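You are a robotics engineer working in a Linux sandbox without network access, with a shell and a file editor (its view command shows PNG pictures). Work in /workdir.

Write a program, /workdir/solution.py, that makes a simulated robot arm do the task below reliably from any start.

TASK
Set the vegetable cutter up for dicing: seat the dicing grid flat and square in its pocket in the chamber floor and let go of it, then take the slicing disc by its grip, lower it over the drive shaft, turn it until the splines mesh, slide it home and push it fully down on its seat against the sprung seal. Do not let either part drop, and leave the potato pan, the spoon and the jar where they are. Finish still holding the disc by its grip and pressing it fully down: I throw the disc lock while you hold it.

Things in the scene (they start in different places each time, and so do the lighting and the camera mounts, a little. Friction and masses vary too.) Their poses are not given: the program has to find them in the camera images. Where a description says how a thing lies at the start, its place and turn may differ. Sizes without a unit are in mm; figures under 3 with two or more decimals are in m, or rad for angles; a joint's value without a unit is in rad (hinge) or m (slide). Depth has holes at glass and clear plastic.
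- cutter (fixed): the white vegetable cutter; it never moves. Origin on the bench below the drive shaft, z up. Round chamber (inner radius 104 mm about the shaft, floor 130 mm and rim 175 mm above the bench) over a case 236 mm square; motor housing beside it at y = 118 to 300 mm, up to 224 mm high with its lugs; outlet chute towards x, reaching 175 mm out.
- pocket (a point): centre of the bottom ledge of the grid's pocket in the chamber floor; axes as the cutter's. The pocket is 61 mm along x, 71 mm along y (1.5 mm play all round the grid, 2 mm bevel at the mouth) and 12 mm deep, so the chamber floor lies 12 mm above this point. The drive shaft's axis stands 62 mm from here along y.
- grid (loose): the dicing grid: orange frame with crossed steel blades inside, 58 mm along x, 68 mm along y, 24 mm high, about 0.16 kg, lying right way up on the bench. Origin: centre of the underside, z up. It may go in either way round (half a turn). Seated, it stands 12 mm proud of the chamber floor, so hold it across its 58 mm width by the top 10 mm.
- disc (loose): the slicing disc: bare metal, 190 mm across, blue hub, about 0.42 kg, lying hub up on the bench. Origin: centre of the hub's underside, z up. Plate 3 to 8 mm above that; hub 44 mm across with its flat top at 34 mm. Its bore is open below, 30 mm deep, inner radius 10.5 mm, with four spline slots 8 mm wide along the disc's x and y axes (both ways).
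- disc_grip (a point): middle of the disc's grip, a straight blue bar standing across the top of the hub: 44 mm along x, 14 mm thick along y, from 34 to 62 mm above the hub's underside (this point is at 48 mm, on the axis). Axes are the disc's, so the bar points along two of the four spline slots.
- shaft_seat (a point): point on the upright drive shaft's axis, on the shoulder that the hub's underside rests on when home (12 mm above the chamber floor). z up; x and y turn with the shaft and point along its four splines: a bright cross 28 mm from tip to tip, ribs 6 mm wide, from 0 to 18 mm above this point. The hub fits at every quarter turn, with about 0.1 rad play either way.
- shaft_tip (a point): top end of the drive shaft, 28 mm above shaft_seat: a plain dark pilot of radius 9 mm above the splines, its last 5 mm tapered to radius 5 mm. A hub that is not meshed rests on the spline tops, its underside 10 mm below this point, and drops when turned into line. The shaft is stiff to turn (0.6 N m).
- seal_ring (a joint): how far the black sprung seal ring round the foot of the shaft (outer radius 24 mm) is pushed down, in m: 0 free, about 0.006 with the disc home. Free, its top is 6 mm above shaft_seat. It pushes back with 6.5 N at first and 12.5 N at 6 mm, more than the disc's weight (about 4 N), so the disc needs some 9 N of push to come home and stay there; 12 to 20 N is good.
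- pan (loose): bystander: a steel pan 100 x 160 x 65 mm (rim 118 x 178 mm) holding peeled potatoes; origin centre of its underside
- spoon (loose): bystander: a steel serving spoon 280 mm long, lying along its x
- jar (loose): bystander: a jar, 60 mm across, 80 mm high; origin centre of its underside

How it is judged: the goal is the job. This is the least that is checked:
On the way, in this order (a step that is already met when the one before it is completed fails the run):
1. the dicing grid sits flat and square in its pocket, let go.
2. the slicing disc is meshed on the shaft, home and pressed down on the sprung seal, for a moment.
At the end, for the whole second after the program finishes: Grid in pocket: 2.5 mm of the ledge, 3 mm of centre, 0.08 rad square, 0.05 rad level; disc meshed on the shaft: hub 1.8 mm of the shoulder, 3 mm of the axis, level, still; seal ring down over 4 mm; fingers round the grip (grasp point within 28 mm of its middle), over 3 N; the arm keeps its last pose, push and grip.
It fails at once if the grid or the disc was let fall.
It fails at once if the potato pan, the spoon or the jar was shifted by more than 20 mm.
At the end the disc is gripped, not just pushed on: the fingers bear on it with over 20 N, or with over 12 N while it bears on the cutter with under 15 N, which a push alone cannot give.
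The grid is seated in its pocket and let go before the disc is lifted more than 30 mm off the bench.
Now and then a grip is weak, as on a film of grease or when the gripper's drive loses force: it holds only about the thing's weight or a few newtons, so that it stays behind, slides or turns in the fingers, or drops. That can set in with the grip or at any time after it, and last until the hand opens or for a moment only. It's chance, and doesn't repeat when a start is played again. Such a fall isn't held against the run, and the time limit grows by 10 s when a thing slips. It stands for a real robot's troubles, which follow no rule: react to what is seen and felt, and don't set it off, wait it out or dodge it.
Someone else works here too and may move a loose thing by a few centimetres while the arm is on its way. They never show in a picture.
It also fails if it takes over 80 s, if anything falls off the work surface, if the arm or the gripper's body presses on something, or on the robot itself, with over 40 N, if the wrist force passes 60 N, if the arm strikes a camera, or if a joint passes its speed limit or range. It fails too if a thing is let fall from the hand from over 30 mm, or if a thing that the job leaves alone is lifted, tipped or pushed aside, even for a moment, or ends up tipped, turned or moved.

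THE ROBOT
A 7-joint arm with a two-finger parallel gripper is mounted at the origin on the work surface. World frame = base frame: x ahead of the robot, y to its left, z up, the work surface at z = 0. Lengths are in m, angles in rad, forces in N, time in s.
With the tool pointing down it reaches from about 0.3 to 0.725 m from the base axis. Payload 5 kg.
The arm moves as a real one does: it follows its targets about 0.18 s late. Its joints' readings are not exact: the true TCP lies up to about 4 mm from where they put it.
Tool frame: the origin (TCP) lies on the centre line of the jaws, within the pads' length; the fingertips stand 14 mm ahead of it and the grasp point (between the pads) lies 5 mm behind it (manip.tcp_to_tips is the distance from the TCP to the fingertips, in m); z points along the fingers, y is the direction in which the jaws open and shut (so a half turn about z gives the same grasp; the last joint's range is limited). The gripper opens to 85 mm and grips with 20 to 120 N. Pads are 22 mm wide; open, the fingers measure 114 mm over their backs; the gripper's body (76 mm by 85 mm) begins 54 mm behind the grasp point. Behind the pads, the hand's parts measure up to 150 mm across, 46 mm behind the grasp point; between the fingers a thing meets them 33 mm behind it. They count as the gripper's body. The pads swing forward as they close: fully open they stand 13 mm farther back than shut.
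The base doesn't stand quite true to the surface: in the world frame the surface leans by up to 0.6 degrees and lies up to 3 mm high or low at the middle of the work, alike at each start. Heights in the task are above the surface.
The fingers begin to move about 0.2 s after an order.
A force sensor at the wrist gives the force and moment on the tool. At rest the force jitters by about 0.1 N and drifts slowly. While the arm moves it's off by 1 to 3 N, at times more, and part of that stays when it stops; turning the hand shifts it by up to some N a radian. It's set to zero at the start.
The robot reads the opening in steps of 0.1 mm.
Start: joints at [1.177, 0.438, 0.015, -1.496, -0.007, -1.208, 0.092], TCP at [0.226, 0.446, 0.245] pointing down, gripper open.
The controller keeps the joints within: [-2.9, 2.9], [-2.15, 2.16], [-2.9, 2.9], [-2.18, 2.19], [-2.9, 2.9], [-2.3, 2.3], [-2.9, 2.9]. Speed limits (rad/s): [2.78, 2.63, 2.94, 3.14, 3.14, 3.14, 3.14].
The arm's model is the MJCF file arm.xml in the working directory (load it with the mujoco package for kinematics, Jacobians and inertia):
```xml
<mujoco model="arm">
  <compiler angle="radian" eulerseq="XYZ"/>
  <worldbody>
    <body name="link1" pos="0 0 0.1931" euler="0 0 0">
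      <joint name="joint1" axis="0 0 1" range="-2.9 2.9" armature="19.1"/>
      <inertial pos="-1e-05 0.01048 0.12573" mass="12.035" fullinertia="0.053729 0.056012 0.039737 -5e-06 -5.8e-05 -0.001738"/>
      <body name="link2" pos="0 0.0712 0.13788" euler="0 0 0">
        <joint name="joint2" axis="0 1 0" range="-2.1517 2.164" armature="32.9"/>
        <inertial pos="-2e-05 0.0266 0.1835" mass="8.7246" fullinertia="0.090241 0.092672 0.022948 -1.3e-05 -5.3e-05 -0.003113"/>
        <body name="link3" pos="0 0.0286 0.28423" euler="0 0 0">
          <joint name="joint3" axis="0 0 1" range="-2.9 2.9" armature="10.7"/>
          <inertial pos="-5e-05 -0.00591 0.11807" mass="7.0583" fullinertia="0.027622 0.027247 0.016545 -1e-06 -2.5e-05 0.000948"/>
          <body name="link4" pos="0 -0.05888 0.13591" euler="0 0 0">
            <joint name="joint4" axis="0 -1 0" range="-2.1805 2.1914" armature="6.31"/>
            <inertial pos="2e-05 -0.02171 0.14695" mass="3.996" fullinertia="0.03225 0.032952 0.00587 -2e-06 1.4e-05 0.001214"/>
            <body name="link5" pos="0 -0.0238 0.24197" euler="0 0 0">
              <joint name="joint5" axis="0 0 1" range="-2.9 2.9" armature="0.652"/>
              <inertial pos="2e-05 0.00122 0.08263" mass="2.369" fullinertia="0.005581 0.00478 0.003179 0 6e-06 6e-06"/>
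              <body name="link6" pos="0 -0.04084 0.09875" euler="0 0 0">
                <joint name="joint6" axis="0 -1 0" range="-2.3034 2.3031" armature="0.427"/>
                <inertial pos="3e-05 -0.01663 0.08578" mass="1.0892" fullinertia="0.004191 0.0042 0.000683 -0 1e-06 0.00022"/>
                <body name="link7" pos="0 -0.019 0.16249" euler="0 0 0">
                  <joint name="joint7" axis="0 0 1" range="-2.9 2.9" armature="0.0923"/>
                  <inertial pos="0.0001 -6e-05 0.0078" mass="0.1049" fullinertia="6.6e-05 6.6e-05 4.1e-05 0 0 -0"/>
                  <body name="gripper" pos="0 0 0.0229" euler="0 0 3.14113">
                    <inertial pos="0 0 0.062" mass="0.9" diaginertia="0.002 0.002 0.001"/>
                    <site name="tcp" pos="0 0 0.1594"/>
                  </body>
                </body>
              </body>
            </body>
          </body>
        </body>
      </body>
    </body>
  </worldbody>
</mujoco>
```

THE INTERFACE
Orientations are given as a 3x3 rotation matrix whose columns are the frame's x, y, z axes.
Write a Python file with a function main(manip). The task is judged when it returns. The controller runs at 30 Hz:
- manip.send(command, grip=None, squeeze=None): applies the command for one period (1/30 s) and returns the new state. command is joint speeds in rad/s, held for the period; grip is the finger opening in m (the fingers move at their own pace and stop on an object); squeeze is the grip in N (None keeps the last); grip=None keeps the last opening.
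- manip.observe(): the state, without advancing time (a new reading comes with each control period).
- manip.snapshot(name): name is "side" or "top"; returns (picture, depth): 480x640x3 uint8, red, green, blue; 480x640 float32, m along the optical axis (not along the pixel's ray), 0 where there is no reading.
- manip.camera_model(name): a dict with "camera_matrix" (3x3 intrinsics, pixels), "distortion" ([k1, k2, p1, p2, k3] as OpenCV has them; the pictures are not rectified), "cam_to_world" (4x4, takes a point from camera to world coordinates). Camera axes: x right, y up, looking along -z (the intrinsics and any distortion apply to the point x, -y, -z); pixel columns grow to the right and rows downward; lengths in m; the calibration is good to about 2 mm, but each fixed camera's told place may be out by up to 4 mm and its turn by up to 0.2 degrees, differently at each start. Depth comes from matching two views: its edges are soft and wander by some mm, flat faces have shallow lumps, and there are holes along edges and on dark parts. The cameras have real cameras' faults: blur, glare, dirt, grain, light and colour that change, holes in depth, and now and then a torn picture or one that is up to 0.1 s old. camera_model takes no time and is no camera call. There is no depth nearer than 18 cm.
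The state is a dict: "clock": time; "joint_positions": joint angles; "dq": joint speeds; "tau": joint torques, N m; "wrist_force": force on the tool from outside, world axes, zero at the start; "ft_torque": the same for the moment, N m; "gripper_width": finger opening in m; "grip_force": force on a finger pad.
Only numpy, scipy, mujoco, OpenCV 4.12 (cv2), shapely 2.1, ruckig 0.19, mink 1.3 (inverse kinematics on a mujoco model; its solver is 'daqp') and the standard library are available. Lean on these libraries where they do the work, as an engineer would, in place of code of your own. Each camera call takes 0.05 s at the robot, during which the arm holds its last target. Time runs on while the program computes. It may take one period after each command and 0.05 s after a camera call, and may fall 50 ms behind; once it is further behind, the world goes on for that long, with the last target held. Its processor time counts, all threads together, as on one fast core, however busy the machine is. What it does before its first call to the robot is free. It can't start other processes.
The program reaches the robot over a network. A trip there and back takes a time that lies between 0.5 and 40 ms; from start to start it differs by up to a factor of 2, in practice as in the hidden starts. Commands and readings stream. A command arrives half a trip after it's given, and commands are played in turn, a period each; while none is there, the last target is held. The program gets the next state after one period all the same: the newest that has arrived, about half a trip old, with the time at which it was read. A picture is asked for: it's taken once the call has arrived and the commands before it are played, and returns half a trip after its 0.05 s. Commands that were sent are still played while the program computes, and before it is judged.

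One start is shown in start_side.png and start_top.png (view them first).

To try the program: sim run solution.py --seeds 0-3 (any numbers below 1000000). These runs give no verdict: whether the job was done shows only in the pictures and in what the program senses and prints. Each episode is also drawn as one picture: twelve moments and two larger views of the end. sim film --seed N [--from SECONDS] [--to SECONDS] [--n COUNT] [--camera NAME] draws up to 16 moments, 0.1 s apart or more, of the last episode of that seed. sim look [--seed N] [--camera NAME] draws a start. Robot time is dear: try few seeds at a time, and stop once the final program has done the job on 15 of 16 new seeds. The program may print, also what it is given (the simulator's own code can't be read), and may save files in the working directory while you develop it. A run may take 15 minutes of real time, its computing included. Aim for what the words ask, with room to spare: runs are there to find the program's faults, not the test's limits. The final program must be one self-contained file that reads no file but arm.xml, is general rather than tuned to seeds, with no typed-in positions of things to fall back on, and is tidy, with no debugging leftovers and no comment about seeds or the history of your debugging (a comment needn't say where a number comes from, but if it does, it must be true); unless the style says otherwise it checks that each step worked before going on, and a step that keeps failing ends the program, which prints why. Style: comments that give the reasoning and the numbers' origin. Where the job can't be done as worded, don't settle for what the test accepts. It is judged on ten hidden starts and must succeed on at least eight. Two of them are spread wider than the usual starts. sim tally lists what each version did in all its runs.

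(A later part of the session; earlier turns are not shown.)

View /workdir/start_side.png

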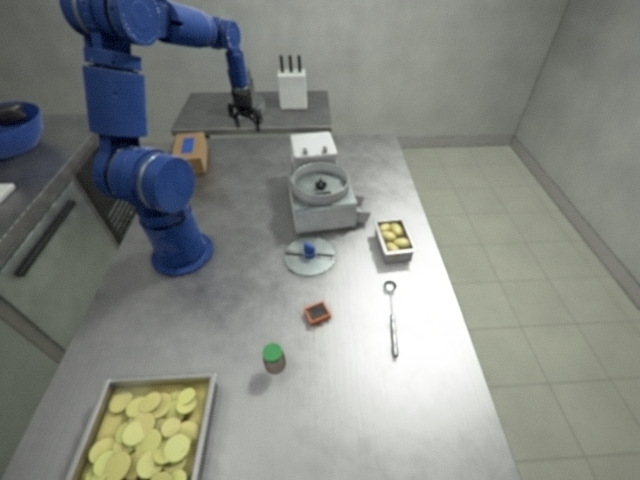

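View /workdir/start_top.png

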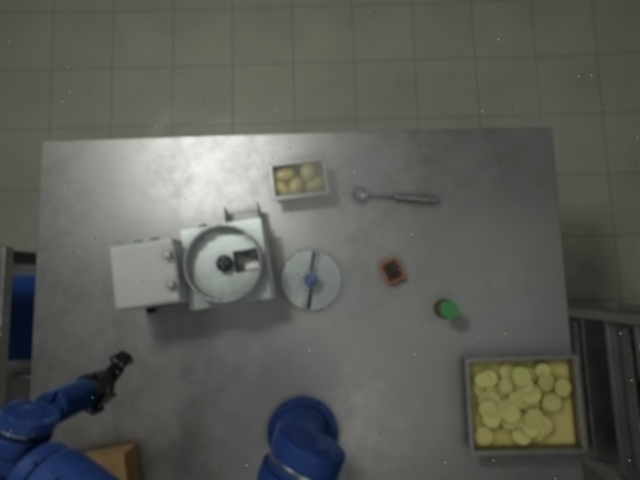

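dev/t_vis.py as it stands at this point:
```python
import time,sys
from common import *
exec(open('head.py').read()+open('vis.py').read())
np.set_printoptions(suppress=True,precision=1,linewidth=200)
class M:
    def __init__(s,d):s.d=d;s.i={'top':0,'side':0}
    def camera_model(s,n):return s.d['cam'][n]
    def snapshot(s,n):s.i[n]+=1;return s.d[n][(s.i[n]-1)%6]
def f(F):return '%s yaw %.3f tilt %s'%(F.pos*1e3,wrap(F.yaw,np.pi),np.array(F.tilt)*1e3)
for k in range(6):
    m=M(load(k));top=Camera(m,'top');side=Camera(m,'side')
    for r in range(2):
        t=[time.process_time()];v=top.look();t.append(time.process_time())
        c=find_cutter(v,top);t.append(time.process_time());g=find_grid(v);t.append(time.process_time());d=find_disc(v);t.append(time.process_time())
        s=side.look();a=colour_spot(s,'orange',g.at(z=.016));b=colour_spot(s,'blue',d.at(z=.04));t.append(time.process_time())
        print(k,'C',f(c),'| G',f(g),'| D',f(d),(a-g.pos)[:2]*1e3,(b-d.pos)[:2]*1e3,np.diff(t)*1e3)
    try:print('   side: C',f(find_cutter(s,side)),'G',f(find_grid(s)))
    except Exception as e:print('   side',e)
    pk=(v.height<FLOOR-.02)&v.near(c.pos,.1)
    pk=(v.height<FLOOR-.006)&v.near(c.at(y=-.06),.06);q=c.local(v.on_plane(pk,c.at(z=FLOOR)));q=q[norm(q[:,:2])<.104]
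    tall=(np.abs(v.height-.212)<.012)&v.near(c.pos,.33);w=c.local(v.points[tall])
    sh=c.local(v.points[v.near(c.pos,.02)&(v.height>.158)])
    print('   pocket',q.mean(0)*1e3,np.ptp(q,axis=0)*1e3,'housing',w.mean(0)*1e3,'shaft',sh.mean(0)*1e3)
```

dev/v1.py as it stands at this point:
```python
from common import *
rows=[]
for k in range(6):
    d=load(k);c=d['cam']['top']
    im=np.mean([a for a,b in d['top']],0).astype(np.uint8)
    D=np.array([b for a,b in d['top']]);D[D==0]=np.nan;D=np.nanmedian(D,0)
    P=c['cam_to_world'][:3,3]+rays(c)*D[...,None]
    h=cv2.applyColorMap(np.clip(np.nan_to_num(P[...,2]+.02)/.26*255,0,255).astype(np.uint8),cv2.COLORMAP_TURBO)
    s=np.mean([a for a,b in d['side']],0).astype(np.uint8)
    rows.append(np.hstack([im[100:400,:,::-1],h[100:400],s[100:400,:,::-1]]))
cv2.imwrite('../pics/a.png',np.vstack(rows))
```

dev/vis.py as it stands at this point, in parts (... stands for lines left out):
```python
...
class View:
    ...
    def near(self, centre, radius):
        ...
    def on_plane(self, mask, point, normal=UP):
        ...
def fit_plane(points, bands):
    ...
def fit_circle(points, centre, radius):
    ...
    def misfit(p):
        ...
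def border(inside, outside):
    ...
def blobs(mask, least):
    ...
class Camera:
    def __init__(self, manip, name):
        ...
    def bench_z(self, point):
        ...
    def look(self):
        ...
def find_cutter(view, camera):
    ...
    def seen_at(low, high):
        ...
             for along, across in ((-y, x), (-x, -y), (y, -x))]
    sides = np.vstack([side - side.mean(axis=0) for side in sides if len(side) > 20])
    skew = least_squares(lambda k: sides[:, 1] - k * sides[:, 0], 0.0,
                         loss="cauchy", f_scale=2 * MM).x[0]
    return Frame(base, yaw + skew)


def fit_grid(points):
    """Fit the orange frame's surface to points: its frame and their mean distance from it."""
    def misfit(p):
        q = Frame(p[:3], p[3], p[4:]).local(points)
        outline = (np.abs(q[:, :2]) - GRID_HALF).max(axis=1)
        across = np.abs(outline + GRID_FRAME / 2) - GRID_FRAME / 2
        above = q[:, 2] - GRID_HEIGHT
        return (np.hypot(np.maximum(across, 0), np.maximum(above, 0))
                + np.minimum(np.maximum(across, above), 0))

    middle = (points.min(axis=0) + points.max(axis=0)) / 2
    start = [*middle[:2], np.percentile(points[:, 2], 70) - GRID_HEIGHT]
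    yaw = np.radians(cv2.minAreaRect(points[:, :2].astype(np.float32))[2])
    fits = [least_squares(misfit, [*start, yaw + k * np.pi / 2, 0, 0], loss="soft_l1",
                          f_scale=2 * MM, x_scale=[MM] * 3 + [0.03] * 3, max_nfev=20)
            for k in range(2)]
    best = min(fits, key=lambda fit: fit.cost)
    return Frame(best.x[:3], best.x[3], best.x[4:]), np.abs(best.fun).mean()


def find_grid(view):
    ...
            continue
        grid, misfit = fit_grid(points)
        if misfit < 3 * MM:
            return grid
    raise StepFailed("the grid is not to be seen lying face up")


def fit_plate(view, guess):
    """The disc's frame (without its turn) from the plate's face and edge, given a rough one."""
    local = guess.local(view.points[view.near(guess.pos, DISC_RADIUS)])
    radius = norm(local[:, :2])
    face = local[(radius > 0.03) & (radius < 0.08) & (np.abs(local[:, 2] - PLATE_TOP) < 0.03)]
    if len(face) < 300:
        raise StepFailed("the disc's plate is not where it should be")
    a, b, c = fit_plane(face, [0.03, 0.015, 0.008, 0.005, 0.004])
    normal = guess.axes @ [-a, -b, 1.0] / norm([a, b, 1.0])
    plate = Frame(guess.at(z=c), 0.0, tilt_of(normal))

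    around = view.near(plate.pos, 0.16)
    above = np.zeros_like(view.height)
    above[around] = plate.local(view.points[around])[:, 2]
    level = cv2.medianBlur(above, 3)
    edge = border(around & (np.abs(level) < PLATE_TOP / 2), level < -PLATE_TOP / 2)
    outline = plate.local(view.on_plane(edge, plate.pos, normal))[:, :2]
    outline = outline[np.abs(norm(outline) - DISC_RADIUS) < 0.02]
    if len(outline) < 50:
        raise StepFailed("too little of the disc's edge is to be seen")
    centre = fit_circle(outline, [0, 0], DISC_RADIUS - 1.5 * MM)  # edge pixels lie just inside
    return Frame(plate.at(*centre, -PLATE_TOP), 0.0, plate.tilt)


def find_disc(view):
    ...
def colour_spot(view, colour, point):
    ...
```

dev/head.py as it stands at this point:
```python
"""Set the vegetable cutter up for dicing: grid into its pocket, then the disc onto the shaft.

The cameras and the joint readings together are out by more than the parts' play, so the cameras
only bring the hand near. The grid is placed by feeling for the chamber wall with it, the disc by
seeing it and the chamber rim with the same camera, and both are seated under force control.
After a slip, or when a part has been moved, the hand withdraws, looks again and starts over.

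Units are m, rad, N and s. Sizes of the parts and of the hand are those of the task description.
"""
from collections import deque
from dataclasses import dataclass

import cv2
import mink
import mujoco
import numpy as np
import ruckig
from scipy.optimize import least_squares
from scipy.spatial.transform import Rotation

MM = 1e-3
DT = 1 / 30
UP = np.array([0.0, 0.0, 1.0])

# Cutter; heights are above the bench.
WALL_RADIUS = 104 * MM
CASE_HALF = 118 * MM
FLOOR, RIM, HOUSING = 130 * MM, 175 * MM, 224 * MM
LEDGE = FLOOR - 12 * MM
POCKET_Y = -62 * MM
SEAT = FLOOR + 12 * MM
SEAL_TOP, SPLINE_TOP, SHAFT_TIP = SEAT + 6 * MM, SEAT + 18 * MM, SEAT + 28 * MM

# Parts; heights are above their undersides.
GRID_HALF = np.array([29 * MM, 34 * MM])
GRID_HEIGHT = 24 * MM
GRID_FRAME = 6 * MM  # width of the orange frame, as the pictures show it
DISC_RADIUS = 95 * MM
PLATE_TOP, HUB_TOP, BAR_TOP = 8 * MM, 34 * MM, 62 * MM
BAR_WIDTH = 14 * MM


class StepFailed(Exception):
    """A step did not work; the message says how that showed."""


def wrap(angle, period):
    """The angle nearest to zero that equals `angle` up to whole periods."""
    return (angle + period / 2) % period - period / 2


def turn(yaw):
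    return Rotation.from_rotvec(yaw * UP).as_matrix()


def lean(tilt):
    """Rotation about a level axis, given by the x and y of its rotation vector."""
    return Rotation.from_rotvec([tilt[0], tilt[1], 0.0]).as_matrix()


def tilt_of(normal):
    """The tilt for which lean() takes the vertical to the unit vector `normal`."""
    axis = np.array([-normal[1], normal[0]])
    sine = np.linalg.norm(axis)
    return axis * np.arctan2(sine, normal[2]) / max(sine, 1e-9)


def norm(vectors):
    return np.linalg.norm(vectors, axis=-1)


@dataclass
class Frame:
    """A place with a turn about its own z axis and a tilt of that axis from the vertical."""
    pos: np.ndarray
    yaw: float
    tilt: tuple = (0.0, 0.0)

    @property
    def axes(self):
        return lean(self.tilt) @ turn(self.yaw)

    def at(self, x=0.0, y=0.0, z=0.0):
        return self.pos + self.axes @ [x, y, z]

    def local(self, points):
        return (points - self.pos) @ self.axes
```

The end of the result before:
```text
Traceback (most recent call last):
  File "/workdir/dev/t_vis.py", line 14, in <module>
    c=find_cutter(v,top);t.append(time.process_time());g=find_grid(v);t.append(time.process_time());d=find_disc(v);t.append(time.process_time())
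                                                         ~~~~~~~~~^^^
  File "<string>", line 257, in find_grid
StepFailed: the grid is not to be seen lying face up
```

```bash
cd /workdir/dev; cat > t2.py <<'E'
exec(open('t_vis.py').read().split('for k in')[0])
rows=[]
for k in range(6):
    m=M(load(k));top=Camera(m,'top');view=top.look()
    orange = cv2.morphologyEx(((view.orange > 0.06) & (view.height < 0.26)).astype(np.uint8),cv2.MORPH_CLOSE, np.ones((5, 5), np.uint8))
    for patch in sorted(blobs(orange, 100), key=lambda m: -view.orange[m].mean())[:3]:
        n=patch.sum();mo=view.orange[patch].mean()
        patch &= view.height < 0.26
        patch &= view.orange > 0.4 * np.percentile(view.orange[patch], 90)
        points = view.points[patch].astype(float)
        points = points[points[:, 2] > np.percentile(points[:, 2], 70) - 0.016]
        g,mis=fit_grid(points)
        print(k,n,'%.3f'%mo,len(points),np.ptp(points,axis=0)*1e3,f(g),mis*1e3)
        if n<900 and mo>.1:
            v,u=np.array(np.nonzero(patch)).mean(1).astype(int);s=np.s_[v-20:v+20,u-20:u+20]
            rows.append(cv2.resize(np.dstack([patch[s]*80,np.nan_to_num(view.height[s])*8000,view.orange[s]*600]).clip(0,255).astype(np.uint8),(320,320),interpolation=0))
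cv2.imwrite('../pics/a.png',np.hstack(rows))
E
python t2.py
```

View /workdir/pics/a.png

```text
0 735 0.175 526 [73.1 90.1 27. ] [ 476.7 -484.4    9. ] yaw 0.153 tilt [-87.4 229.1] 3.9039695457195225
0 2202 0.063 2199 [163.3 270.6  15.2] [938.   16.   22.5] yaw -1.268 tilt [1498.1  511.7] 5.131446121250293
1 747 0.164 566 [93.  95.6 27.7] [529.6 -67.6  16.8] yaw 1.000 tilt [-459.8  -71.9] 3.993488949344027
1 6254 0.084 6238 [310.9 361.8 193.1] [695.6 467.4  -1.2] yaw -0.188 tilt [1248.7  914. ] 18.337770354017156
2 617 0.142 527 [94.4 85.3 28. ] [429.3  10.4   3.4] yaw 1.104 tilt [-96.8 389.9] 3.4102974427138437
2 7906 0.098 7893 [236.5 438.8  15.7] [154.2 246.9  -8.5] yaw -0.351 tilt [1411.3  755. ] 21.740992557024036
3 572 0.134 491 [84.4 82.4 24.2] [ 511.  -419.     5.2] yaw -1.346 tilt [220.1 194.7] 3.154143184195321
3 7940 0.087 7937 [329.2 306.7 251.7] [227.2 443.5  -2.2] yaw 0.222 tilt [ 793.7 1302.2] 30.810729320194
4 711 0.162 548 [92.7 93.4 26.4] [ 521.7 -383.6   -6.1] yaw -0.591 tilt [ 19.  -74.7] 4.160414587168969
5 721 0.176 525 [76.8 90.1 25.8] [ 507.7 -421.8    1.8] yaw -0.212 tilt [-11.8 -38.6] 4.070701103436373
5 7121 0.062 7106 [300.7 324.5 142.1] [243.9 509.2   0.7] yaw 0.113 tilt [ -943.9 -1246.2] 28.179225967708994
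```

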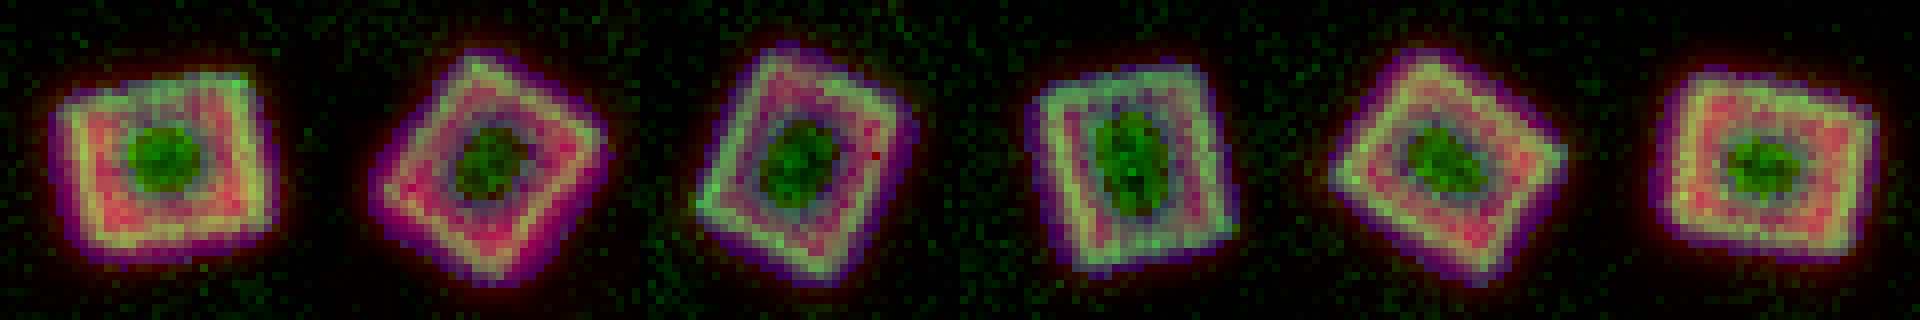

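```bash
cd /workdir/dev; python - <<'E'
s=open('vis.py').read()
a=s.index('def fit_grid');b=s.index('def fit_plate')
s=s[:a]+'''def fit_grid(view, patch):
    """Fit the grid's relief to the depth at an orange patch: its frame and the mean misfit."""
    # Colour is blurred well past the frame, so the patch only says where to look.
    mask = np.zeros(patch.shape, np.uint8)
    cv2.fillConvexPoly(mask, cv2.convexHull(cv2.findNonZero(patch.astype(np.uint8))), 1)
    inner = view.points[(cv2.erode(mask, np.ones((5, 5), np.uint8)) > 0) & (view.height < 0.26)]
    mask = (cv2.dilate(mask, np.ones((3, 3), np.uint8)) > 0) & (view.height < 0.26)
    points, rays = view.points[mask].astype(float), view.rays[mask].astype(float)

    def misfit(p):
        top = Frame(p[:3], p[3], p[4:])
        seen, along = top.local(points), rays @ top.axes
        crossing = seen[:, :2] - along[:, :2] * (seen[:, 2] / along[:, 2])[:, None]
        outline = (np.abs(crossing) - GRID_HALF).max(axis=1)
        return np.maximum(seen[:, 2], RELIEF[1][-1]) - np.interp(outline, *RELIEF)

    a, b, c = fit_plane(inner, [0.03, 0.015, 0.01])
    middle = np.median(points[:, :2], axis=0)
    start = [*middle, a * middle[0] + b * middle[1] + c + 6 * MM]
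    tilt = tilt_of(np.array([-a, -b, 1.0]) / norm([a, b, 1.0]))
    outline = view.on_plane(patch, np.array(start))[:, :2].astype(np.float32)
    yaw = np.radians(cv2.minAreaRect(outline)[2])
    fits = [least_squares(misfit, [*start, yaw + k * np.pi / 2, *tilt], loss="soft_l1",
                          f_scale=3 * MM, x_scale=[MM] * 3 + [0.03] * 3, ftol=1e-3)
            for k in range(2)]
    best = min(fits, key=lambda fit: fit.cost)
    top = Frame(best.x[:3], best.x[3], best.x[4:])
    DBG.append((fits,best,mask))
    return Frame(top.at(z=-GRID_HEIGHT), top.yaw, top.tilt), np.abs(best.fun).mean()


def find_grid(view):
    """The grid's frame, wherever it lies: the most orange patch of its size and relief."""
    orange = np.where(view.height < 0.26, view.orange, 0)
    for _ in range(4):
        # Each patch is cut at half its own peak, so glare or a tint on the bench does not join it.
        strength = cv2.blur(orange, (5, 5))
        peak = np.unravel_index(strength.argmax(), strength.shape)
        strong = cv2.morphologyEx((strength > 0.45 * strength[peak]).astype(np.uint8),
                                  cv2.MORPH_CLOSE, np.ones((5, 5), np.uint8))
        labels = cv2.connectedComponents(strong)[1]
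        patch = labels == labels[peak]
        if 150 < patch.sum() < 1200:  # the grid's face covers 400 to 550 pixels
            grid, misfit = fit_grid(view, patch)
            if misfit < 3 * MM:
                return grid
        orange[cv2.dilate(patch.astype(np.uint8), np.ones((7, 7), np.uint8)) > 0] = 0
    raise StepFailed("the grid is not to be seen lying face up")


'''+s[b:]
open('vis.py','w').write(s)
s=open('head.py').read()
s=s.replace("GRID_FRAME = 6 * MM  # width of the orange frame, as the pictures show it\n","""# The grid in the top camera's depth: distance outside its outline against height over its top.
# The blades inside the frame read about 9 mm low; what lies beside it is at least 12 mm lower.
RELIEF = np.array([[-9, -4.5, -1.5, 2], [-9, 0, 0, -12]]) * MM
""")
open('head.py','w').write(s)
E
sed -i '1a DBG=[]' t_vis.py
cat > t2.py <<'E'
exec(open('t_vis.py').read().split('for k in')[0])
for k in range(6):
    m=M(load(k));top=Camera(m,'top');view=top.look();DBG.clear()
    try:g=find_grid(view)
    except Exception as e:print(e)
    fits,best,mask=DBG[0];T=Frame(best.x[:3],best.x[3],best.x[4:])
    q=T.local(view.on_plane(mask,T.pos,T.axes[:,2]));o=(abs(q[:,:2])-GRID_HALF).max(1)*1e3
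    print(k,f(T),[round(abs(x.fun).mean()*1e3,2) for x in fits],np.array([view.height[mask][(o>=a)&(o<a+1.5)].mean()*1e3 for a in np.arange(-15,6,1.5)]))
E
python t2.py; python t_vis.py
```

```text
0 [ 479.  -481.8   26.6] yaw 0.181 tilt [-39.9 -29.7] [np.float64(1.69), np.float64(2.78)] [13.3 10.5 10.4  9.8 10.9 13.2 16.4 18.7 18.8 17.4 11.7  9.3  4.7  1.9]
1 [530.6 -72.4  15.4] yaw 0.972 tilt [-37.5 -36.9] [np.float64(1.44), np.float64(2.64)] [ 8.1  7.6  6.3  6.2  7.4  9.7 12.5 15.4 15.  13.   9.4  4.7  1.5  0. ]
2 [430.7  10.8  14.1] yaw 1.133 tilt [11.1 24.7] [np.float64(1.83), np.float64(2.84)] [ 8.2  7.6  7.3  6.7  7.5  9.5 12.2 15.6 16.7 15.2 11.3  7.   3.8  1.4]
3 [ 511.9 -419.5   21.1] yaw -1.377 tilt [  4.6 -16.2] [np.float64(2.66), np.float64(1.8)] [12.   9.6  9.6  8.7  9.9 12.1 14.6 17.7 17.3 15.6 11.8  6.4  4.5  1.5]
4 [ 519.6 -383.1   17.7] yaw -0.594 tilt [  8.  -52.4] [np.float64(3.08), np.float64(1.61)] [10.5 11.2 11.2  9.2 11.  13.5 15.4 17.3 17.5 15.  11.5  7.8  4.2  2.1]
5 [ 506.2 -420.1   25.7] yaw -0.219 tilt [-20.7 -30.1] [np.float64(2.5), np.float64(1.71)] [14.4 11.5 11.5  9.6 11.6 14.  16.4 18.6 17.7 16.5 10.8  8.3  3.3  1.9]
0 C [516.2 289.1   0.1] yaw 0.032 tilt [0. 0.] | G [ 479.7 -482.8    2.7] yaw 0.181 tilt [-39.9 -29.7] | D [ 548.5 -117.1    3.9] yaw -0.009 tilt [-13.6 -16.8] [-1.9 -4.4] [-0.7 -9.2] [ 61.  116.4  72.   76.6 104.2]
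0 C [516.1 289.3   0.1] yaw 0.031 tilt [0. 0.] | G [ 479.8 -482.9    2.5] yaw 0.165 tilt [-54.7 -33.9] | D [ 548.9 -117.     3.9] yaw 0.076 tilt [-9.9 -8. ] [-1.6 -4.2] [-0.9 -9.1] [ 46.1 113.2  71.6  75.2  95.7]
   side: C [517.3 293.8  -8. ] yaw 0.000 tilt [0. 0.] G [ 479.2 -482.    -1.7] yaw 0.171 tilt [-19.9   5.7]
   pocket [ -1.7 -59.1 130. ] [61.1 67.4  0. ] housing [  0.2 206.5 203.4] shaft [ -2.1   0.2 164. ]
1 C [459.2 181.   -3.2] yaw 0.064 tilt [0. 0.] | G [531.4 -73.3  -8.6] yaw 0.972 tilt [-37.5 -36.9] | D [ 580.6 -264.     1.4] yaw -0.787 tilt [-5.7 -9. ] [-8.3  3.7] [-3.9 -9.1] [ 58.1 112.1  69.1  73.5 103.6]
1 C [459.4 180.8  -3.2] yaw 0.068 tilt [0. 0.] | G [531.  -73.7  -7.9] yaw 0.990 tilt [-19.5 -45.1] | D [ 580.  -262.8    1.4] yaw -0.828 tilt [ -9.6 -13.4] [-8.   3.5] [ -3.3 -10.2] [ 43.2 118.   76.3  76.6  95.9]
   side: C [456.3 182.7  -2.8] yaw 0.083 tilt [0. 0.] G [528.3 -74.3   0.7] yaw 0.997 tilt [ 18.4 -31.1]
   pocket [ -0.  -60.6 130. ] [61.4 66.4  0. ] housing [ -2.9 207.7 204. ] shaft [  1.2  -0.4 164.5]
2 C [657.1 266.   -2.1] yaw 0.230 tilt [0. 0.] | G [430.1  11.1  -9.9] yaw 1.133 tilt [11.1 24.7] | D [ 357.9 -245.6   -2.6] yaw -0.489 tilt [ -2.3 -16.4] [ 6.1 -8.7] [  5.1 -14.9] [ 52.5 109.3  86.7  73.6  99.2]
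2 C [657.5 266.   -2.1] yaw 0.223 tilt [0. 0.] | G [429.5  10.5  -9.8] yaw 1.132 tilt [-3.8 15.2] | D [ 358.4 -244.8   -2.7] yaw -0.510 tilt [ -5.4 -17.3] [ 6.9 -8.1] [  4.6 -15.6] [ 40.2 114.5  75.2  72.8  97. ]
   side: C [661.8 257.9  -4.7] yaw 0.225 tilt [0. 0.] G [435.8  -4.7  -0.9] yaw 1.092 tilt [-53.4 -65.5]
   pocket [ -0.6 -59.  130. ] [62.1 70.2  0. ] housing [ -3.7 207.6 204.4] shaft [ -1.2   0.7 164.2]
3 C [600.4 170.9  -0.1] yaw -0.277 tilt [0. 0.] | G [ 512.3 -419.4   -2.9] yaw -1.377 tilt [  4.6 -16.2] | D [ 568.7 -126.2    1.6] yaw 0.010 tilt [ -8.9 -11.8] [-3.5 -7.3] [-2.5 -9.1] [34.7 88.5 42.6 51.9 78.8]
3 C [600.9 170.9  -0.1] yaw -0.280 tilt [0. 0.] | G [ 511.8 -419.6   -2.4] yaw -1.383 tilt [-15.1 -23.6] | D [ 569.3 -127.4    1.6] yaw -0.006 tilt [-6.2 -5.2] [-2.9 -8.1] [-3. -8.] [30.4 95.5 41.9 54.5 71.9]
   side: C [596.4 167.9  -0.6] yaw -0.304 tilt [0. 0.] G [ 507.1 -422.     1.8] yaw -1.344 tilt [15.8 -7.4]
   pocket [ -1.5 -59.2 130. ] [66.5 66.8  0. ] housing [  0.6 206.1 204.6] shaft [  0.6   0.5 164.3]
4 C [534.9 276.7  -6.2] yaw -0.255 tilt [0. 0.] | G [ 520.8 -382.9   -6.3] yaw -0.594 tilt [  8.  -52.4] | D [496.3 -30.3  -4.2] yaw -0.805 tilt [-10.2 -10.4] [ 1.2 -1.2] [-2.4 -6.5] [34.4 87.4 35.9 52.  77.4]
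4 C [534.9 276.5  -6.2] yaw -0.256 tilt [0. 0.] | G [ 519.3 -383.1   -6.4] yaw -0.593 tilt [-14.9 -12.5] | D [496.1 -30.8  -4.4] yaw -0.916 tilt [-12.2  -6.7] [ 2.8 -0.9] [-2.  -5.5] [28.6 92.2 41.4 55.2 72.5]
   side the cutter's chamber is not to be seen
   pocket [  0.9 -57.7 130. ] [64.6 68.7  0. ] housing [ -0.2 205.7 204.5] shaft [  1.8  -0.5 164.5]
5 C [530.7 281.4   1.6] yaw -0.153 tilt [0. 0.] | G [ 506.9 -420.6    1.7] yaw -0.219 tilt [-20.7 -30.1] | D [ 396.7 -162.4    3.3] yaw -0.319 tilt [-17.4 -14.7] [  2.7 -10.9] [  1.2 -16.4] [33.5 82.4 54.3 51.5 74. ]
5 C [531.  281.5   1.6] yaw -0.153 tilt [0. 0.] | G [ 506.5 -420.5    1.8] yaw -0.214 tilt [-14.3 -25.1] | D [ 396.  -162.8    3.2] yaw -0.278 tilt [-12.5 -13. ] [  3.  -11.2] [  1.8 -16. ] [28.  86.  58.2 49.9 69.2]
   side: C [529.8 278.7   2.1] yaw -0.153 tilt [0. 0.] G [ 507.6 -424.6    4.1] yaw -0.181 tilt [ 11.2 -48.9]
   pocket [  0.1 -58.5 130. ] [65.  65.1  0. ] housing [ -2.7 204.  203.7] shaft [ -0.    0.3 163.9]
```

```bash
cd /workdir/dev; python - <<'E'
s=open('head.py').read()
s=s.replace("""# The blades inside the frame read about 9 mm low; what lies beside it is at least 12 mm lower.
RELIEF = np.array([[-9, -4.5, -1.5, 2], [-9, 0, 0, -12]]) * MM
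""","""# As measured in pictures, the blades read 14 mm low and the thin frame 6 mm low.
RELIEF = np.array([[-9, -4.5, -1.5, 2], [-14, -6, -6, -18]]) * MM
""")
open('head.py','w').write(s)
s=open('vis.py').read()
s=s.replace("    DBG.append((fits,best,mask))\n","").replace("+ c + 6 * MM]","+ c + 12 * MM]")
open('vis.py','w').write(s)
E
cat > arm.py <<'E'
# ---------------------------------------------------------------------------------- moving

HAND_DOWN = np.diag([1.0, -1.0, -1.0])  # tool axes in a hand Frame, whose z points up the wrist
FULL_OPEN = 85 * MM
LAG = 0.25  # the arm's 0.18 s, the network and a period

# The arm is stiff: meeting the bench at 5 mm/s gave 21 N, at 8 mm/s 37 N, at 15 mm/s over 60 N.
TOUCH_SPEED = 6 * MM
TOUCH_FORCE = 3.0  # ten times the sensor's noise in slow motion
CRASH_FORCE = 30.0

# Limits for reach, bearing, height, yaw and the two tilts.
SPEED = np.array([0.45, 1.0, 0.4, 1.8, 0.8, 0.8])
ACCELERATION = np.array([1.2, 2.2, 1.2, 5.0, 2.5, 2.5])
JOINT_SPEED = 2.0  # three quarters of the slowest joint's limit


def to_polar(frame):
    x, y, z = frame.pos
    return [np.hypot(x, y), np.arctan2(y, x), z, frame.yaw, *frame.tilt]


def from_polar(state):
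    reach, bearing, z, yaw, *tilt = state
    return Frame(np.array([reach * np.cos(bearing), reach * np.sin(bearing), z]), yaw, tilt)


class Arm:
    """Moves the hand, a Frame at the TCP whose jaws close along y, and feels with it."""

    def __init__(self, manip, model):
        self.manip = manip
        # The elbow stays bent; at the very end of its reach the hand tilts a little instead.
        model.jnt_range[3, 1] = -0.25
        self.commanded, self.measured = mink.Configuration(model), mink.Configuration(model)
        self.reach_task = mink.FrameTask("tcp", "site", position_cost=1.0, orientation_cost=0.1)
        # Joint 3 is the spare one. Held at zero, the same place always means the same posture.
        posture = mink.PostureTask(model, cost=[0, 0, 0.05, 0, 0, 0, 0], gain=0.05)
        posture.set_target(np.zeros(7))
        self.tasks = [self.reach_task, posture]
        self.limits = [mink.ConfigurationLimit(model, min_distance_from_limits=0.03)]

        self.state = manip.observe()
        self.commanded.update(self.state["joint_positions"])
        self.target = Frame(np.zeros(3), self.state["joint_positions"][0])
        self.order = {}
        self.held = None  # finger opening on the part in hand
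        self.free_readings = []
        self.recent = deque(maxlen=6)
        self.turning_bias, self.zero = 0j, np.zeros(3)
        self.read()
        self.target = self.hand

    def read(self):
        self.measured.update(self.state["joint_positions"])
        tool = self.measured.get_transform_frame_to_world("tcp", "site")
        axes = tool.rotation().as_matrix() @ HAND_DOWN
        tilt = tilt_of(axes[:, 2])
        x_axis = lean(tilt).T @ axes[:, 0]
        yaw = self.target.yaw + wrap(np.arctan2(x_axis[1], x_axis[0]) - self.target.yaw, 2 * np.pi)
        self.hand = Frame(tool.translation().copy(), yaw, tilt)
        self.recent.append(self.state["wrist_force"])

    @property
    def clock(self):
        return self.state["clock"]

    @property
    def width(self):
        return self.state["gripper_width"]

    def tips(self, width):
        """How far the fingertips stand ahead of the TCP at an opening.

        The pads swing on a link; 57.5 mm with its pivot 5.7 mm out gives the stated 13 mm.
        """
        def extent(opening):
            return np.sqrt((57.5 * MM) ** 2 - (opening / 2 - 5.7 * MM) ** 2)
        return self.manip.tcp_to_tips + extent(width) - extent(0.0)

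    def unbiased(self, force):
        turning = self.turning_bias * np.exp(1j * self.hand.yaw)
        return force - np.array([turning.real, turning.imag, 0.0])

    @property
    def force(self):
        """Force on the hand from outside since the last tare."""
        return self.unbiased(self.state["wrist_force"]) - self.zero

    def tare(self):
        """Zero the force; the hand must be at rest and touch nothing.

        Part of the sensor's offset turns with the hand (8 N a radian was seen). That part is
        fitted to the readings from free travel, with level forces as complex numbers.
        """
        if self.free_readings:
            headings, forces = np.array(self.free_readings).T
            headings = headings - headings.mean()
            self.turning_bias = np.vdot(headings, forces) / (np.vdot(headings, headings) + 0.3)
        self.zero = self.unbiased(np.mean(self.recent, axis=0))

    def step(self, target):
        """Head for `target` for one period."""
        self.target = target
        self.reach_task.set_target(mink.SE3.from_rotation_and_translation(
            mink.SO3.from_matrix(target.axes @ HAND_DOWN), target.pos))
        before = self.commanded.q
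        for _ in range(2):
            self.commanded.integrate_inplace(mink.solve_ik(
                self.commanded, self.tasks, DT, "daqp", damping=1e-6, limits=self.limits), DT)
        speeds = (self.commanded.q - before) / DT
        speeds /= max(1.0, np.abs(speeds).max() / JOINT_SPEED)
        self.commanded.update(before + speeds * DT)
        self.state = self.manip.send(speeds, **self.order)
        self.order = {}
        self.read()

    def nudge(self, shift):
        self.step(Frame(self.target.pos + shift, self.target.yaw, self.target.tilt))

    def check_hold(self):
        if self.held is not None and abs(self.width - self.held) > 4 * MM:
            self.held = None
            raise StepFailed("the part slipped out of the fingers")

    def wait(self, seconds):
        for _ in range(round(seconds / DT)):
            self.step(self.target)
            self.check_hold()

    def move(self, *goals, pace=1.0, free=False):
        """Move through the goals, rounding the corners; `free` says that nothing is near.

        Planning in reach and bearing keeps long moves clear of the robot's own base.
        """
        planner, plan, out = ruckig.Ruckig(6, DT), ruckig.InputParameter(6), ruckig.OutputParameter(6)
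        plan.current_position = to_polar(self.target)
        plan.max_velocity = SPEED * pace
        plan.max_acceleration = ACCELERATION * pace
        plan.max_jerk = 8 * ACCELERATION * pace
        # Round a corner each axis finishes as soon as it can, so a climb is not drawn out.
        plan.synchronization = (ruckig.Synchronization.Phase if len(goals) == 1
                                else ruckig.Synchronization.No)

        def advance():
            result = planner.update(plan, out)
            out.pass_to_input(plan)
            self.step(from_polar(out.new_position))
            return result == ruckig.Result.Working

        for goal in goals:
            plan.target_position = to_polar(goal)
            while advance():
                if free:
                    self.free_readings.append((np.exp(1j * self.hand.yaw),
                                               complex(*self.state["wrist_force"][:2])))
                try:
                    self.check_hold()
                except StepFailed:
                    plan.control_interface = ruckig.ControlInterface.Velocity
                    while advance():
                        pass
                    raise
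                if goal is not goals[-1] and out.trajectory.duration - out.time < 0.25:
                    break

    def settle(self, tolerance=0.7 * MM, patience=0.5):
        """Wait for the arm to arrive, then creep off what joint friction has left (up to 1.5 mm)."""
        goal = self.target.pos
        self.wait(LAG + 0.05)
        for _ in range(round(patience / DT)):
            error = goal - self.hand.pos
            if norm(error) < tolerance:
                break
            self.nudge(2.0 * DT * error)

    def touch(self, direction, distance, speed=TOUCH_SPEED):
        """Creep along `direction`; return the hand's frame at contact, or None without one."""
        for _ in range(int(np.ceil(distance / (speed * DT)))):
            self.nudge(direction * speed * DT)
            self.check_hold()
            if norm(self.force) > TOUCH_FORCE and self.force @ direction < -TOUCH_FORCE / 3:
                contact = self.hand
                # The target runs ahead of the arm; take that lead back at once.
                self.step(Frame(contact.pos - direction * MM, self.target.yaw, self.target.tilt))
                return contact
        return None

    def comply(self, push, speed):
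        """This period's shift for a part that goes down until it meets `push`, yielding sideways."""
        force = self.force
        # Sideways the arm gives 10 to 15 N/mm. At this rate it overshoots by less than the play.
        side = norm(force[:2])
        give = force[:2] / max(side, 1e-6) * min(0.6 * MM * max(side - 1.5, 0.0), 8 * MM)
        return np.r_[give, -speed * np.clip(1 - force[2] / push, -1.0, 1.0)] * DT

    def fingers(self, width, squeeze=None, wait=True):
        """Order an opening, and wait until the fingers have come to rest."""
        self.held = None
        self.order = {"grip": width, "squeeze": squeeze}
        if wait:
            self.wait(0.2)  # their delay
            widths = deque(maxlen=5)
            for _ in range(round(1.5 / DT)):
                self.step(self.target)
                widths.append(self.width)
                if len(widths) == widths.maxlen and np.ptp(widths) < 0.3 * MM:
                    break

    def easy_yaw(self, yaw, pos):
        """Of the two yaws that give the same grasp, the nearer one that joint 7 can well reach."""
        bearing = np.arctan2(pos[1], pos[0])
        options = bearing + wrap(yaw - bearing, np.pi) + np.pi * np.array([-1, 0, 1])
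        options = options[np.abs(options - bearing) < 2.3]
        return options[np.abs(options - self.target.yaw).argmin()]


E
cat > job.py <<'E'
# ---------------------------------------------------------------------------------- the job

SAFE_Z = HOUSING + 40 * MM  # TCP height at which the empty hand clears everything
GRID_BITE = 8.5 * MM        # how much of the grid's height the pads take; 10 mm is allowed
SQUEEZE = 80.0
HOME_PUSH = 15.0            # within the 12 to 20 N asked for
ATTEMPTS = 4


def raised(frame, z):
    return Frame(np.r_[frame.pos[:2], z], frame.yaw, frame.tilt)


def backed(frame, distance):
    return Frame(frame.at(z=distance), frame.yaw, frame.tilt)


class Job:
    def __init__(self, manip, model):
        self.top, self.side = Camera(manip, "top"), Camera(manip, "side")
        self.arm = Arm(manip, model)
        self.look()
        self.cutter = find_cutter(self.view, self.top)
        # What to add to a point seen by the top camera to get the arm's reading there.
        self.offset = np.zeros(3)
        self.bench_felt = False

    def say(self, text):
        print(f"{self.arm.clock:5.1f} s  {text}")

    # ---- looking and fetching

    def look(self):
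        self.view, self.side_view = self.top.look(), self.side.look()

    def withdraw_and_look(self, *places):
        """Open, draw the hand in until it hides none of `places` from the top camera, and look."""
        arm = self.arm
        here = to_polar(arm.target)
        spots = [from_polar([0.31, bearing, 0.30, bearing + here[3] - here[1], 0, 0])
                 for bearing in np.linspace(-1.1, 1.1, 23)]

        def cost(spot):
            eye = self.top.origin
            hidden = (eye + (spot.pos - eye) * eye[2] / (eye[2] - spot.pos[2]))[:2]
            gap = min(norm(hidden - place[:2]) for place in places)
            return abs(to_polar(spot)[1] - here[1]) + 50 * max(0.23 - gap, 0.0)

        above = Frame(np.r_[arm.target.at(z=0.03)[:2], max(here[2], SAFE_Z - 0.02)], here[3])
        arm.move(above, min(spots, key=cost), free=True)
        arm.wait(0.1)
        self.look()

    def hover(self, part, grasp, opening, colour, middle):
        """Go to just above a grasp and check with the side camera that the part is still there."""
        arm = self.arm
        hover = backed(grasp, 0.06)
        arm.fingers(opening, wait=False)
        height = max(SAFE_Z, hover.pos[2])
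        arm.move(raised(arm.target, max(height, arm.target.pos[2])), raised(hover, height), hover,
                 free=True)
        before = colour_spot(self.side_view, colour, part.at(z=middle))
        arm.wait(LAG - 0.1)
        now = colour_spot(self.side.look(), colour, part.at(z=middle))
        DBG("spot", None if now is None or before is None else (now - before) * 1e3)
        if before is not None and (now is None or norm(now - before) > 7 * MM):
            raise StepFailed("the part has been moved")
        arm.wait(0.1)
        arm.tare()

    def close_on(self, width):
        """Close the fingers and check that they hold something `width` wide, firmly."""
        arm = self.arm
        arm.fingers(0.0, SQUEEZE)
        DBG("closed", arm.width * 1e3, arm.state["grip_force"], arm.force)
        if abs(arm.width - width) > 3 * MM:
            raise StepFailed(f"the fingers closed to {arm.width / MM:.1f} mm, not {width / MM:.0f}")
        arm.held = arm.width

    # ---- the grid

    def pick_grid(self, grid):
        arm = self.arm
        width = 2 * GRID_HALF[0]
        on_bench = norm(np.array(grid.tilt)) < 0.15 and grid.pos[2] - self.top.bench_z(grid.pos) < 5 * MM
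        if on_bench:
            grid = Frame(np.r_[grid.pos[:2], self.top.bench_z(grid.pos)], grid.yaw)
        rise = GRID_HEIGHT - GRID_BITE + arm.tips(width)
        yaw = arm.easy_yaw(grid.yaw + np.pi / 2, grid.pos)
        self.hover(grid, Frame(grid.at(z=rise) + self.offset, yaw, grid.tilt), FULL_OPEN, "orange", 16 * MM)
        if on_bench and not self.bench_felt:
            # The bite must be right to 1.5 mm, so the open fingers first feel for the bench.
            tips = arm.tips(FULL_OPEN)
            arm.move(Frame(grid.at(z=tips + 9 * MM) + self.offset, yaw), pace=0.6)
            arm.wait(LAG)
            contact = arm.touch(-UP, 20 * MM)
            if contact is None:
                raise StepFailed("the bench is not where the camera saw it")
            self.offset[2] = contact.pos[2] - tips - grid.pos[2]
            self.bench_felt = True
            DBG("zoff", self.offset[2] * 1e3)
        arm.move(Frame(grid.at(z=rise) + self.offset, yaw, grid.tilt), pace=0.6)
        arm.settle()
        self.close_on(width)
        return arm.hand.pos[2] - grid.pos[2] - self.offset[2], grid

    def feel_for_shaft(self, spot):
        """With the grid in hand, find the shaft's axis from where its corners meet the wall."""
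        arm = self.arm
        # 53 mm from the shaft the grid has 12 mm to spare towards both pilot and wall. Its
        # underside at 166 mm is over the splines and well below the rim.
        y, z = -53 * MM, RIM - 9 * MM
        arm.move(raised(arm.target, spot(0, y, RIM + 5 * MM).pos[2]), pace=0.5)
        arm.wait(LAG)
        arm.tare()
        if arm.touch(-UP, 14 * MM, 8 * MM):
            raise StepFailed("the grid met something on its way into the chamber")
        corners = []
        for sign in (1, -1):
            if corners:
                arm.move(spot(-3 * MM, y, z), pace=0.4)
                arm.wait(LAG - 0.1)
            # The wall is met at a slant (33 degrees), so twice the speed is still gentle.
            contact = arm.touch(sign * self.cutter.axes[:, 0], 55 * MM, 2 * TOUCH_SPEED)
            if contact is None:
                raise StepFailed("the grid did not meet the chamber wall")
            corners.append(contact.at(z=-0.02) + self.cutter.axes @ [sign * GRID_HALF[0], -GRID_HALF[1], 0])
            DBG("wall", self.cutter.local(contact.pos - self.offset) * 1e3, arm.force)
        half = (corners[0] - corners[1])[:2] / 2
        inward = np.array([-half[1], half[0]]) / norm(half)
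        return corners[1][:2] + half + inward * np.sqrt(WALL_RADIUS ** 2 - half @ half)

    def seat_grid(self, grid):
        arm = self.arm
        rise, grid = self.pick_grid(grid)
        pick_axis = arm.hand.axes[:2, 0]
        self.say("grid in hand")
        base = self.cutter.pos + self.offset
        yaw = arm.easy_yaw(self.cutter.yaw + np.pi / 2, base)

        def spot(x, y, z):
            """The hand's frame for the middle of the grid's underside at a point of the cutter."""
            return Frame(base + self.cutter.axes @ [x, y, z + rise], yaw)

        over = spot(0, -53 * MM, RIM + 18 * MM)
        arm.move(raised(arm.target, over.pos[2]), over, free=True)
        shaft = self.feel_for_shaft(spot)
        error = shaft - base[:2]
        DBG("shaft error", error * 1e3)
        if norm(error) > 16 * MM:
            raise StepFailed("the wall was felt far from where it was seen")
        base[:2] = shaft

        arm.move(spot(0, POCKET_Y + 2 * MM, RIM - 9 * MM), pace=0.4)
        arm.move(spot(0, POCKET_Y, FLOOR + 8 * MM), pace=0.3)
        arm.settle()
        arm.tare()
        DBG("pre", self.cutter.axes.T @ (arm.hand.pos - spot(0, POCKET_Y, 0).pos) * 1e3)
        self.sink(10.0, spot(0, 0, LEDGE - 7 * MM).pos[2])
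        short = arm.hand.pos[2] - spot(0, 0, LEDGE).pos[2]
        DBG("post", self.cutter.axes.T @ (arm.hand.pos - spot(0, POCKET_Y, LEDGE).pos) * 1e3, arm.force)
        if short > 6 * MM:
            raise StepFailed(f"the grid stopped {short / MM:.0f} mm above the ledge")
        arm.fingers(72 * MM)
        # The error felt is the camera's, less what the same error put into the grasp along the
        # pads. Directions in which the two cancel cannot be told, and are left alone.
        seen = np.eye(2) - np.outer(arm.hand.axes[:2, 0], pick_axis)
        self.offset[:2] += np.linalg.solve(seen.T @ seen + 0.15 * np.eye(2), seen.T @ error)
        self.cutter.pos[2] += short
        DBG("offset", self.offset * 1e3)

    def sink(self, push, lowest, speed=TOUCH_SPEED):
        """Lower the part in hand until it bears with most of `push` and has stopped."""
        arm = self.arm
        heights = deque(maxlen=12)
        for _ in range(round(12 / DT)):
            arm.nudge(arm.comply(push, speed))
            arm.check_hold()
            if arm.hand.pos[2] < lowest:
                return False
            if arm.force[2] < 0.7 * push:
                heights.clear()
            heights.append(arm.hand.pos[2])
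            if len(heights) == heights.maxlen and np.ptp(heights) < 0.3 * MM:
                return True
        raise StepFailed("the part did not come to rest")

    def grid_seated(self):
        return True

    # ---- the disc

    def seat_disc(self, disc):
        arm = self.arm
        disc = Frame(np.r_[disc.pos[:2], self.top.bench_z(disc.pos)], disc.yaw)
        rise = HUB_TOP + 5 * MM + arm.tips(BAR_WIDTH)
        grasp = Frame(disc.at(z=rise) + self.offset, arm.easy_yaw(disc.yaw, disc.pos), disc.tilt)
        self.hover(disc, grasp, 60 * MM, "blue", 40 * MM)
        arm.move(grasp, pace=0.6)
        arm.settle(1.5 * MM)
        self.close_on(BAR_WIDTH)
        rise += arm.hand.pos[2] - grasp.pos[2]
        self.say("disc in hand")
        base = self.cutter.pos + self.offset
        over = Frame(base + (RIM + 15 * MM + rise) * UP, arm.easy_yaw(grasp.yaw, base))
        arm.move(raised(arm.target, over.pos[2]), over, free=True)
        arm.wait(LAG + 0.05)
        seen = fit_plate(self.top.look(), Frame(arm.hand.at(z=-rise) - self.offset, 0.0))
        in_hand = arm.hand.local(seen.pos + self.offset)
        DBG("in hand", in_hand * 1e3, rise * 1e3, seen.tilt, arm.hand.tilt)
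        shift = (self.cutter.pos - seen.pos)[:2]
        arm.move(Frame(np.r_[arm.hand.pos[:2] + shift, base[2] + SHAFT_TIP + 4 * MM + rise], over.yaw), pace=0.4)
        arm.settle()
        arm.tare()
        home = base[2] + SEAT + rise
        direction = np.sign(np.arctan2(base[1], base[0]) - over.yaw)
        start_yaw = arm.target.yaw
        for _ in range(round(15 / DT)):
            left = arm.hand.pos[2] - home
            if left < SPLINE_TOP - SEAT - 6 * MM:
                break
            shift = arm.comply(9.0, TOUCH_SPEED)
            spin = 0.35 * DT * direction * (arm.force[2] > 4.0 and left < SPLINE_TOP - SEAT + 4 * MM)
            pivot = arm.target.axes[:, 0] * in_hand[0]
            arm.step(Frame(arm.target.pos + shift + pivot - turn(spin) @ pivot, arm.target.yaw + spin))
            arm.check_hold()
            if abs(arm.target.yaw - start_yaw) > 2.0:
                raise StepFailed("the splines did not mesh")
        else:
            raise StepFailed("the hub did not go down the shaft")
        self.say(f"splines meshed after {abs(arm.target.yaw - start_yaw):.2f} rad")
        self.sink(HOME_PUSH, home - 0.012, 5 * MM)
        arm.wait(0.5)
        DBG("home", (arm.hand.pos[2] - home) * 1e3, arm.force, arm.state["grip_force"])
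        DBG("seen", self.cutter.local(fit_plate(self.top.look(), Frame(self.cutter.at(z=SEAT), 0.0)).pos) * 1e3)

    def run(self):
        grid, disc = find_grid(self.view), find_disc(self.view)
        DBG(self.cutter, grid, disc)
        self.seat_grid(grid)
        self.say("grid seated")
        self.withdraw_and_look(self.cutter.at(y=POCKET_Y), disc.pos)
        self.seat_disc(find_disc(self.view))
        self.say("disc home")


def main(manip):
    model = mujoco.MjModel.from_xml_path("arm.xml")
    try:
        Job(manip, model).run()
    except StepFailed as failure:
        print(f"Stopped: {failure}")
E
cat > rec.py <<'E'


# ---- development recorder
import pickle as _pk, os as _os, hashlib as _h
np.set_printoptions(suppress=True, precision=2, linewidth=200)
_T=[0]
def DBG(*a): print('     [%.1f]'%_T[0],*a)
_main=main
class _Rec:
    def __init__(s,m):
        s.m=m; s.tcp_to_tips=m.tcp_to_tips
        cams={n:m.camera_model(n) for n in('top','side')}
        name=_h.md5(cams['top']['cam_to_world'].tobytes()).hexdigest()[:5]
        print('log',name); s.f=open('/workdir/data/r_%s.pkl'%name,'wb'); s.w('cams',cams)
    def w(s,k,v): _pk.dump((k,v),s.f); s.f.flush()
    def camera_model(s,n): return s.m.camera_model(n)
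    def observe(s): return s.m.observe()
    def snapshot(s,n):
        r=s.m.snapshot(n); s.w('shot',(n,_T[0],r)); return r
    def send(s,v,**k):
        r=s.m.send(v,**k); _T[0]=r['clock']; return r
def main(manip):
    rec=_Rec(manip); old=Arm.step
    def step(self,t):
        old(self,t); rec.w('s',dict(self.state,cmd=np.r_[t.pos,t.yaw],hand=np.r_[self.hand.pos,self.hand.yaw],tilt=np.array(self.hand.tilt),F=self.force))
    Arm.step=step
    _main(rec)
E
cat > build.sh <<'E'
cd /workdir/dev; cat head.py vis.py arm.py job.py rec.py > trial.py
E
cat > show.py <<'E'
import pickle,sys,numpy as np
np.set_printoptions(suppress=True,linewidth=200,precision=1,floatmode='fixed')
def read(n):
    f=open('/workdir/data/r_%s.pkl'%n,'rb');o=[]
    while 1:
        try:o.append(pickle.load(f))
        except Exception:return o
if __name__=='__main__':
    n,a,b,k=sys.argv[1],float(sys.argv[2]),float(sys.argv[3]),int(sys.argv[4])
    S=[v for t,v in read(n) if t=='s' and a<=v['clock']<=b]
    for l in S[::k]:print('%.2f'%l['clock'],l['hand'][:3]*1e3,'%.3f'%l['hand'][3],'lead',(l['cmd']-l['hand'])[:3]*1e3,'F',l['F'],'Mz %.2f w %.1f g %.0f'%(l['ft_torque'][2],l['gripper_width']*1e3,l['grip_force']))
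E
sh build.sh; cd ..; sim run dev/trial.py --seeds 0-1
```

```text
seed 0: ran (44.57 s, 0.4 s of it while the program computed)
  peaks (forces smoothed over 0.04 s; joint_speed as a share of its limit): {'wrist_N': 27.62, 'joint_speed': 0.51}
  printed:
    log 62a50
         [0.0] Frame(pos=array([ 0.6 ,  0.17, -0.  ]), yaw=np.float64(-0.27973156482175693), tilt=(0.0, 0.0)) Frame(pos=array([ 0.51, -0.42,  0.  ]), yaw=np.float64(1.7722334307151235), tilt=array([ 0.  , -0.05])) Frame(pos=array([ 0.57, -0.13,  0.  ]), yaw=np.float64(-3.0957305288070853), tilt=array([-0.01, -0.  ]))
         [4.1] spot [-3.46 -4.99 -0.  ]
         [7.6] zoff -2.2460594609681657
         [9.0] closed 55.459999999999994 83.5175085067749 [-0.98  0.46  4.35]
      9.0 s  grid in hand
         [15.3] wall [ 17.49 -53.22 192.61] [-2.36  4.47  0.28]
         [18.6] wall [-30.99 -52.29 192.74] [3.21 2.31 0.43]
         [18.6] shaft error [-4.97  4.13]
         [20.3] pre [  0.35   0.36 138.45]
         [24.3] post [ 0.14  0.68 -0.43] [-2.22  1.52 13.6 ]
         [24.8] offset [-5.08 -0.57 -2.25]
     24.8 s  grid seated
         [28.9] spot [ 0.59  3.48 -0.  ]
         [30.9] closed 12.39 80.02586245536804 [ 2.48  5.17 27.29]
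     30.9 s  disc in hand
         [33.0] in hand [ -0.27   0.01 -53.49] 53.90569300167884 [ 0.   -0.01] [-0. -0.]
     38.3 s  splines meshed after 0.13 rad
         [43.1] home -0.04982328198735453 [ 0.19 -2.2  14.22] 79.05172348022461
         [43.1] seen [  0.6   -0.14 142.63]
     43.1 s  disc home
seed 1: ran (25.67 s, 1.34 s of it while the program computed)
  peaks (forces smoothed over 0.04 s; joint_speed as a share of its limit): {'wrist_N': 50.61, 'joint_speed': 0.63}
  printed:
    log 868a6
         [0.0] Frame(pos=array([ 0.66,  0.27, -0.  ]), yaw=np.float64(0.22922776133974576), tilt=(0.0, 0.0)) Frame(pos=array([ 0.43,  0.01, -0.  ]), yaw=np.float64(1.1293000416451593), tilt=array([0.02, 0.01])) Frame(pos=array([ 0.36, -0.24, -0.  ]), yaw=np.float64(2.61319444184255), tilt=array([-0.01, -0.01]))
         [4.4] spot [-0.06 -0.12  0.  ]
         [7.4] zoff 0.6757179513315271
         [8.8] closed 55.81399999999999 75.88213205337524 [-7.65  6.28 42.38]
      8.8 s  grid in hand
         [16.3] wall [ 35.19 -52.69 192.01] [-3.59  2.46 -0.  ]
         [20.1] wall [-35.39 -52.66 192.72] [2.06 3.91 0.14]
         [20.1] shaft error [ 1.34 -4.91]
         [22.0] pre [  0.29   0.25 138.55]
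         [24.4] post [ 0.57 -0.71  9.94] [-1.27  1.4  10.58]
    Stopped: the grid stopped 10 mm above the ledge
seed 0 drawn, picture: /workdir/pics/film_10_0.png
seed 1 drawn, picture: /workdir/pics/film_10_1.png
2 run
```

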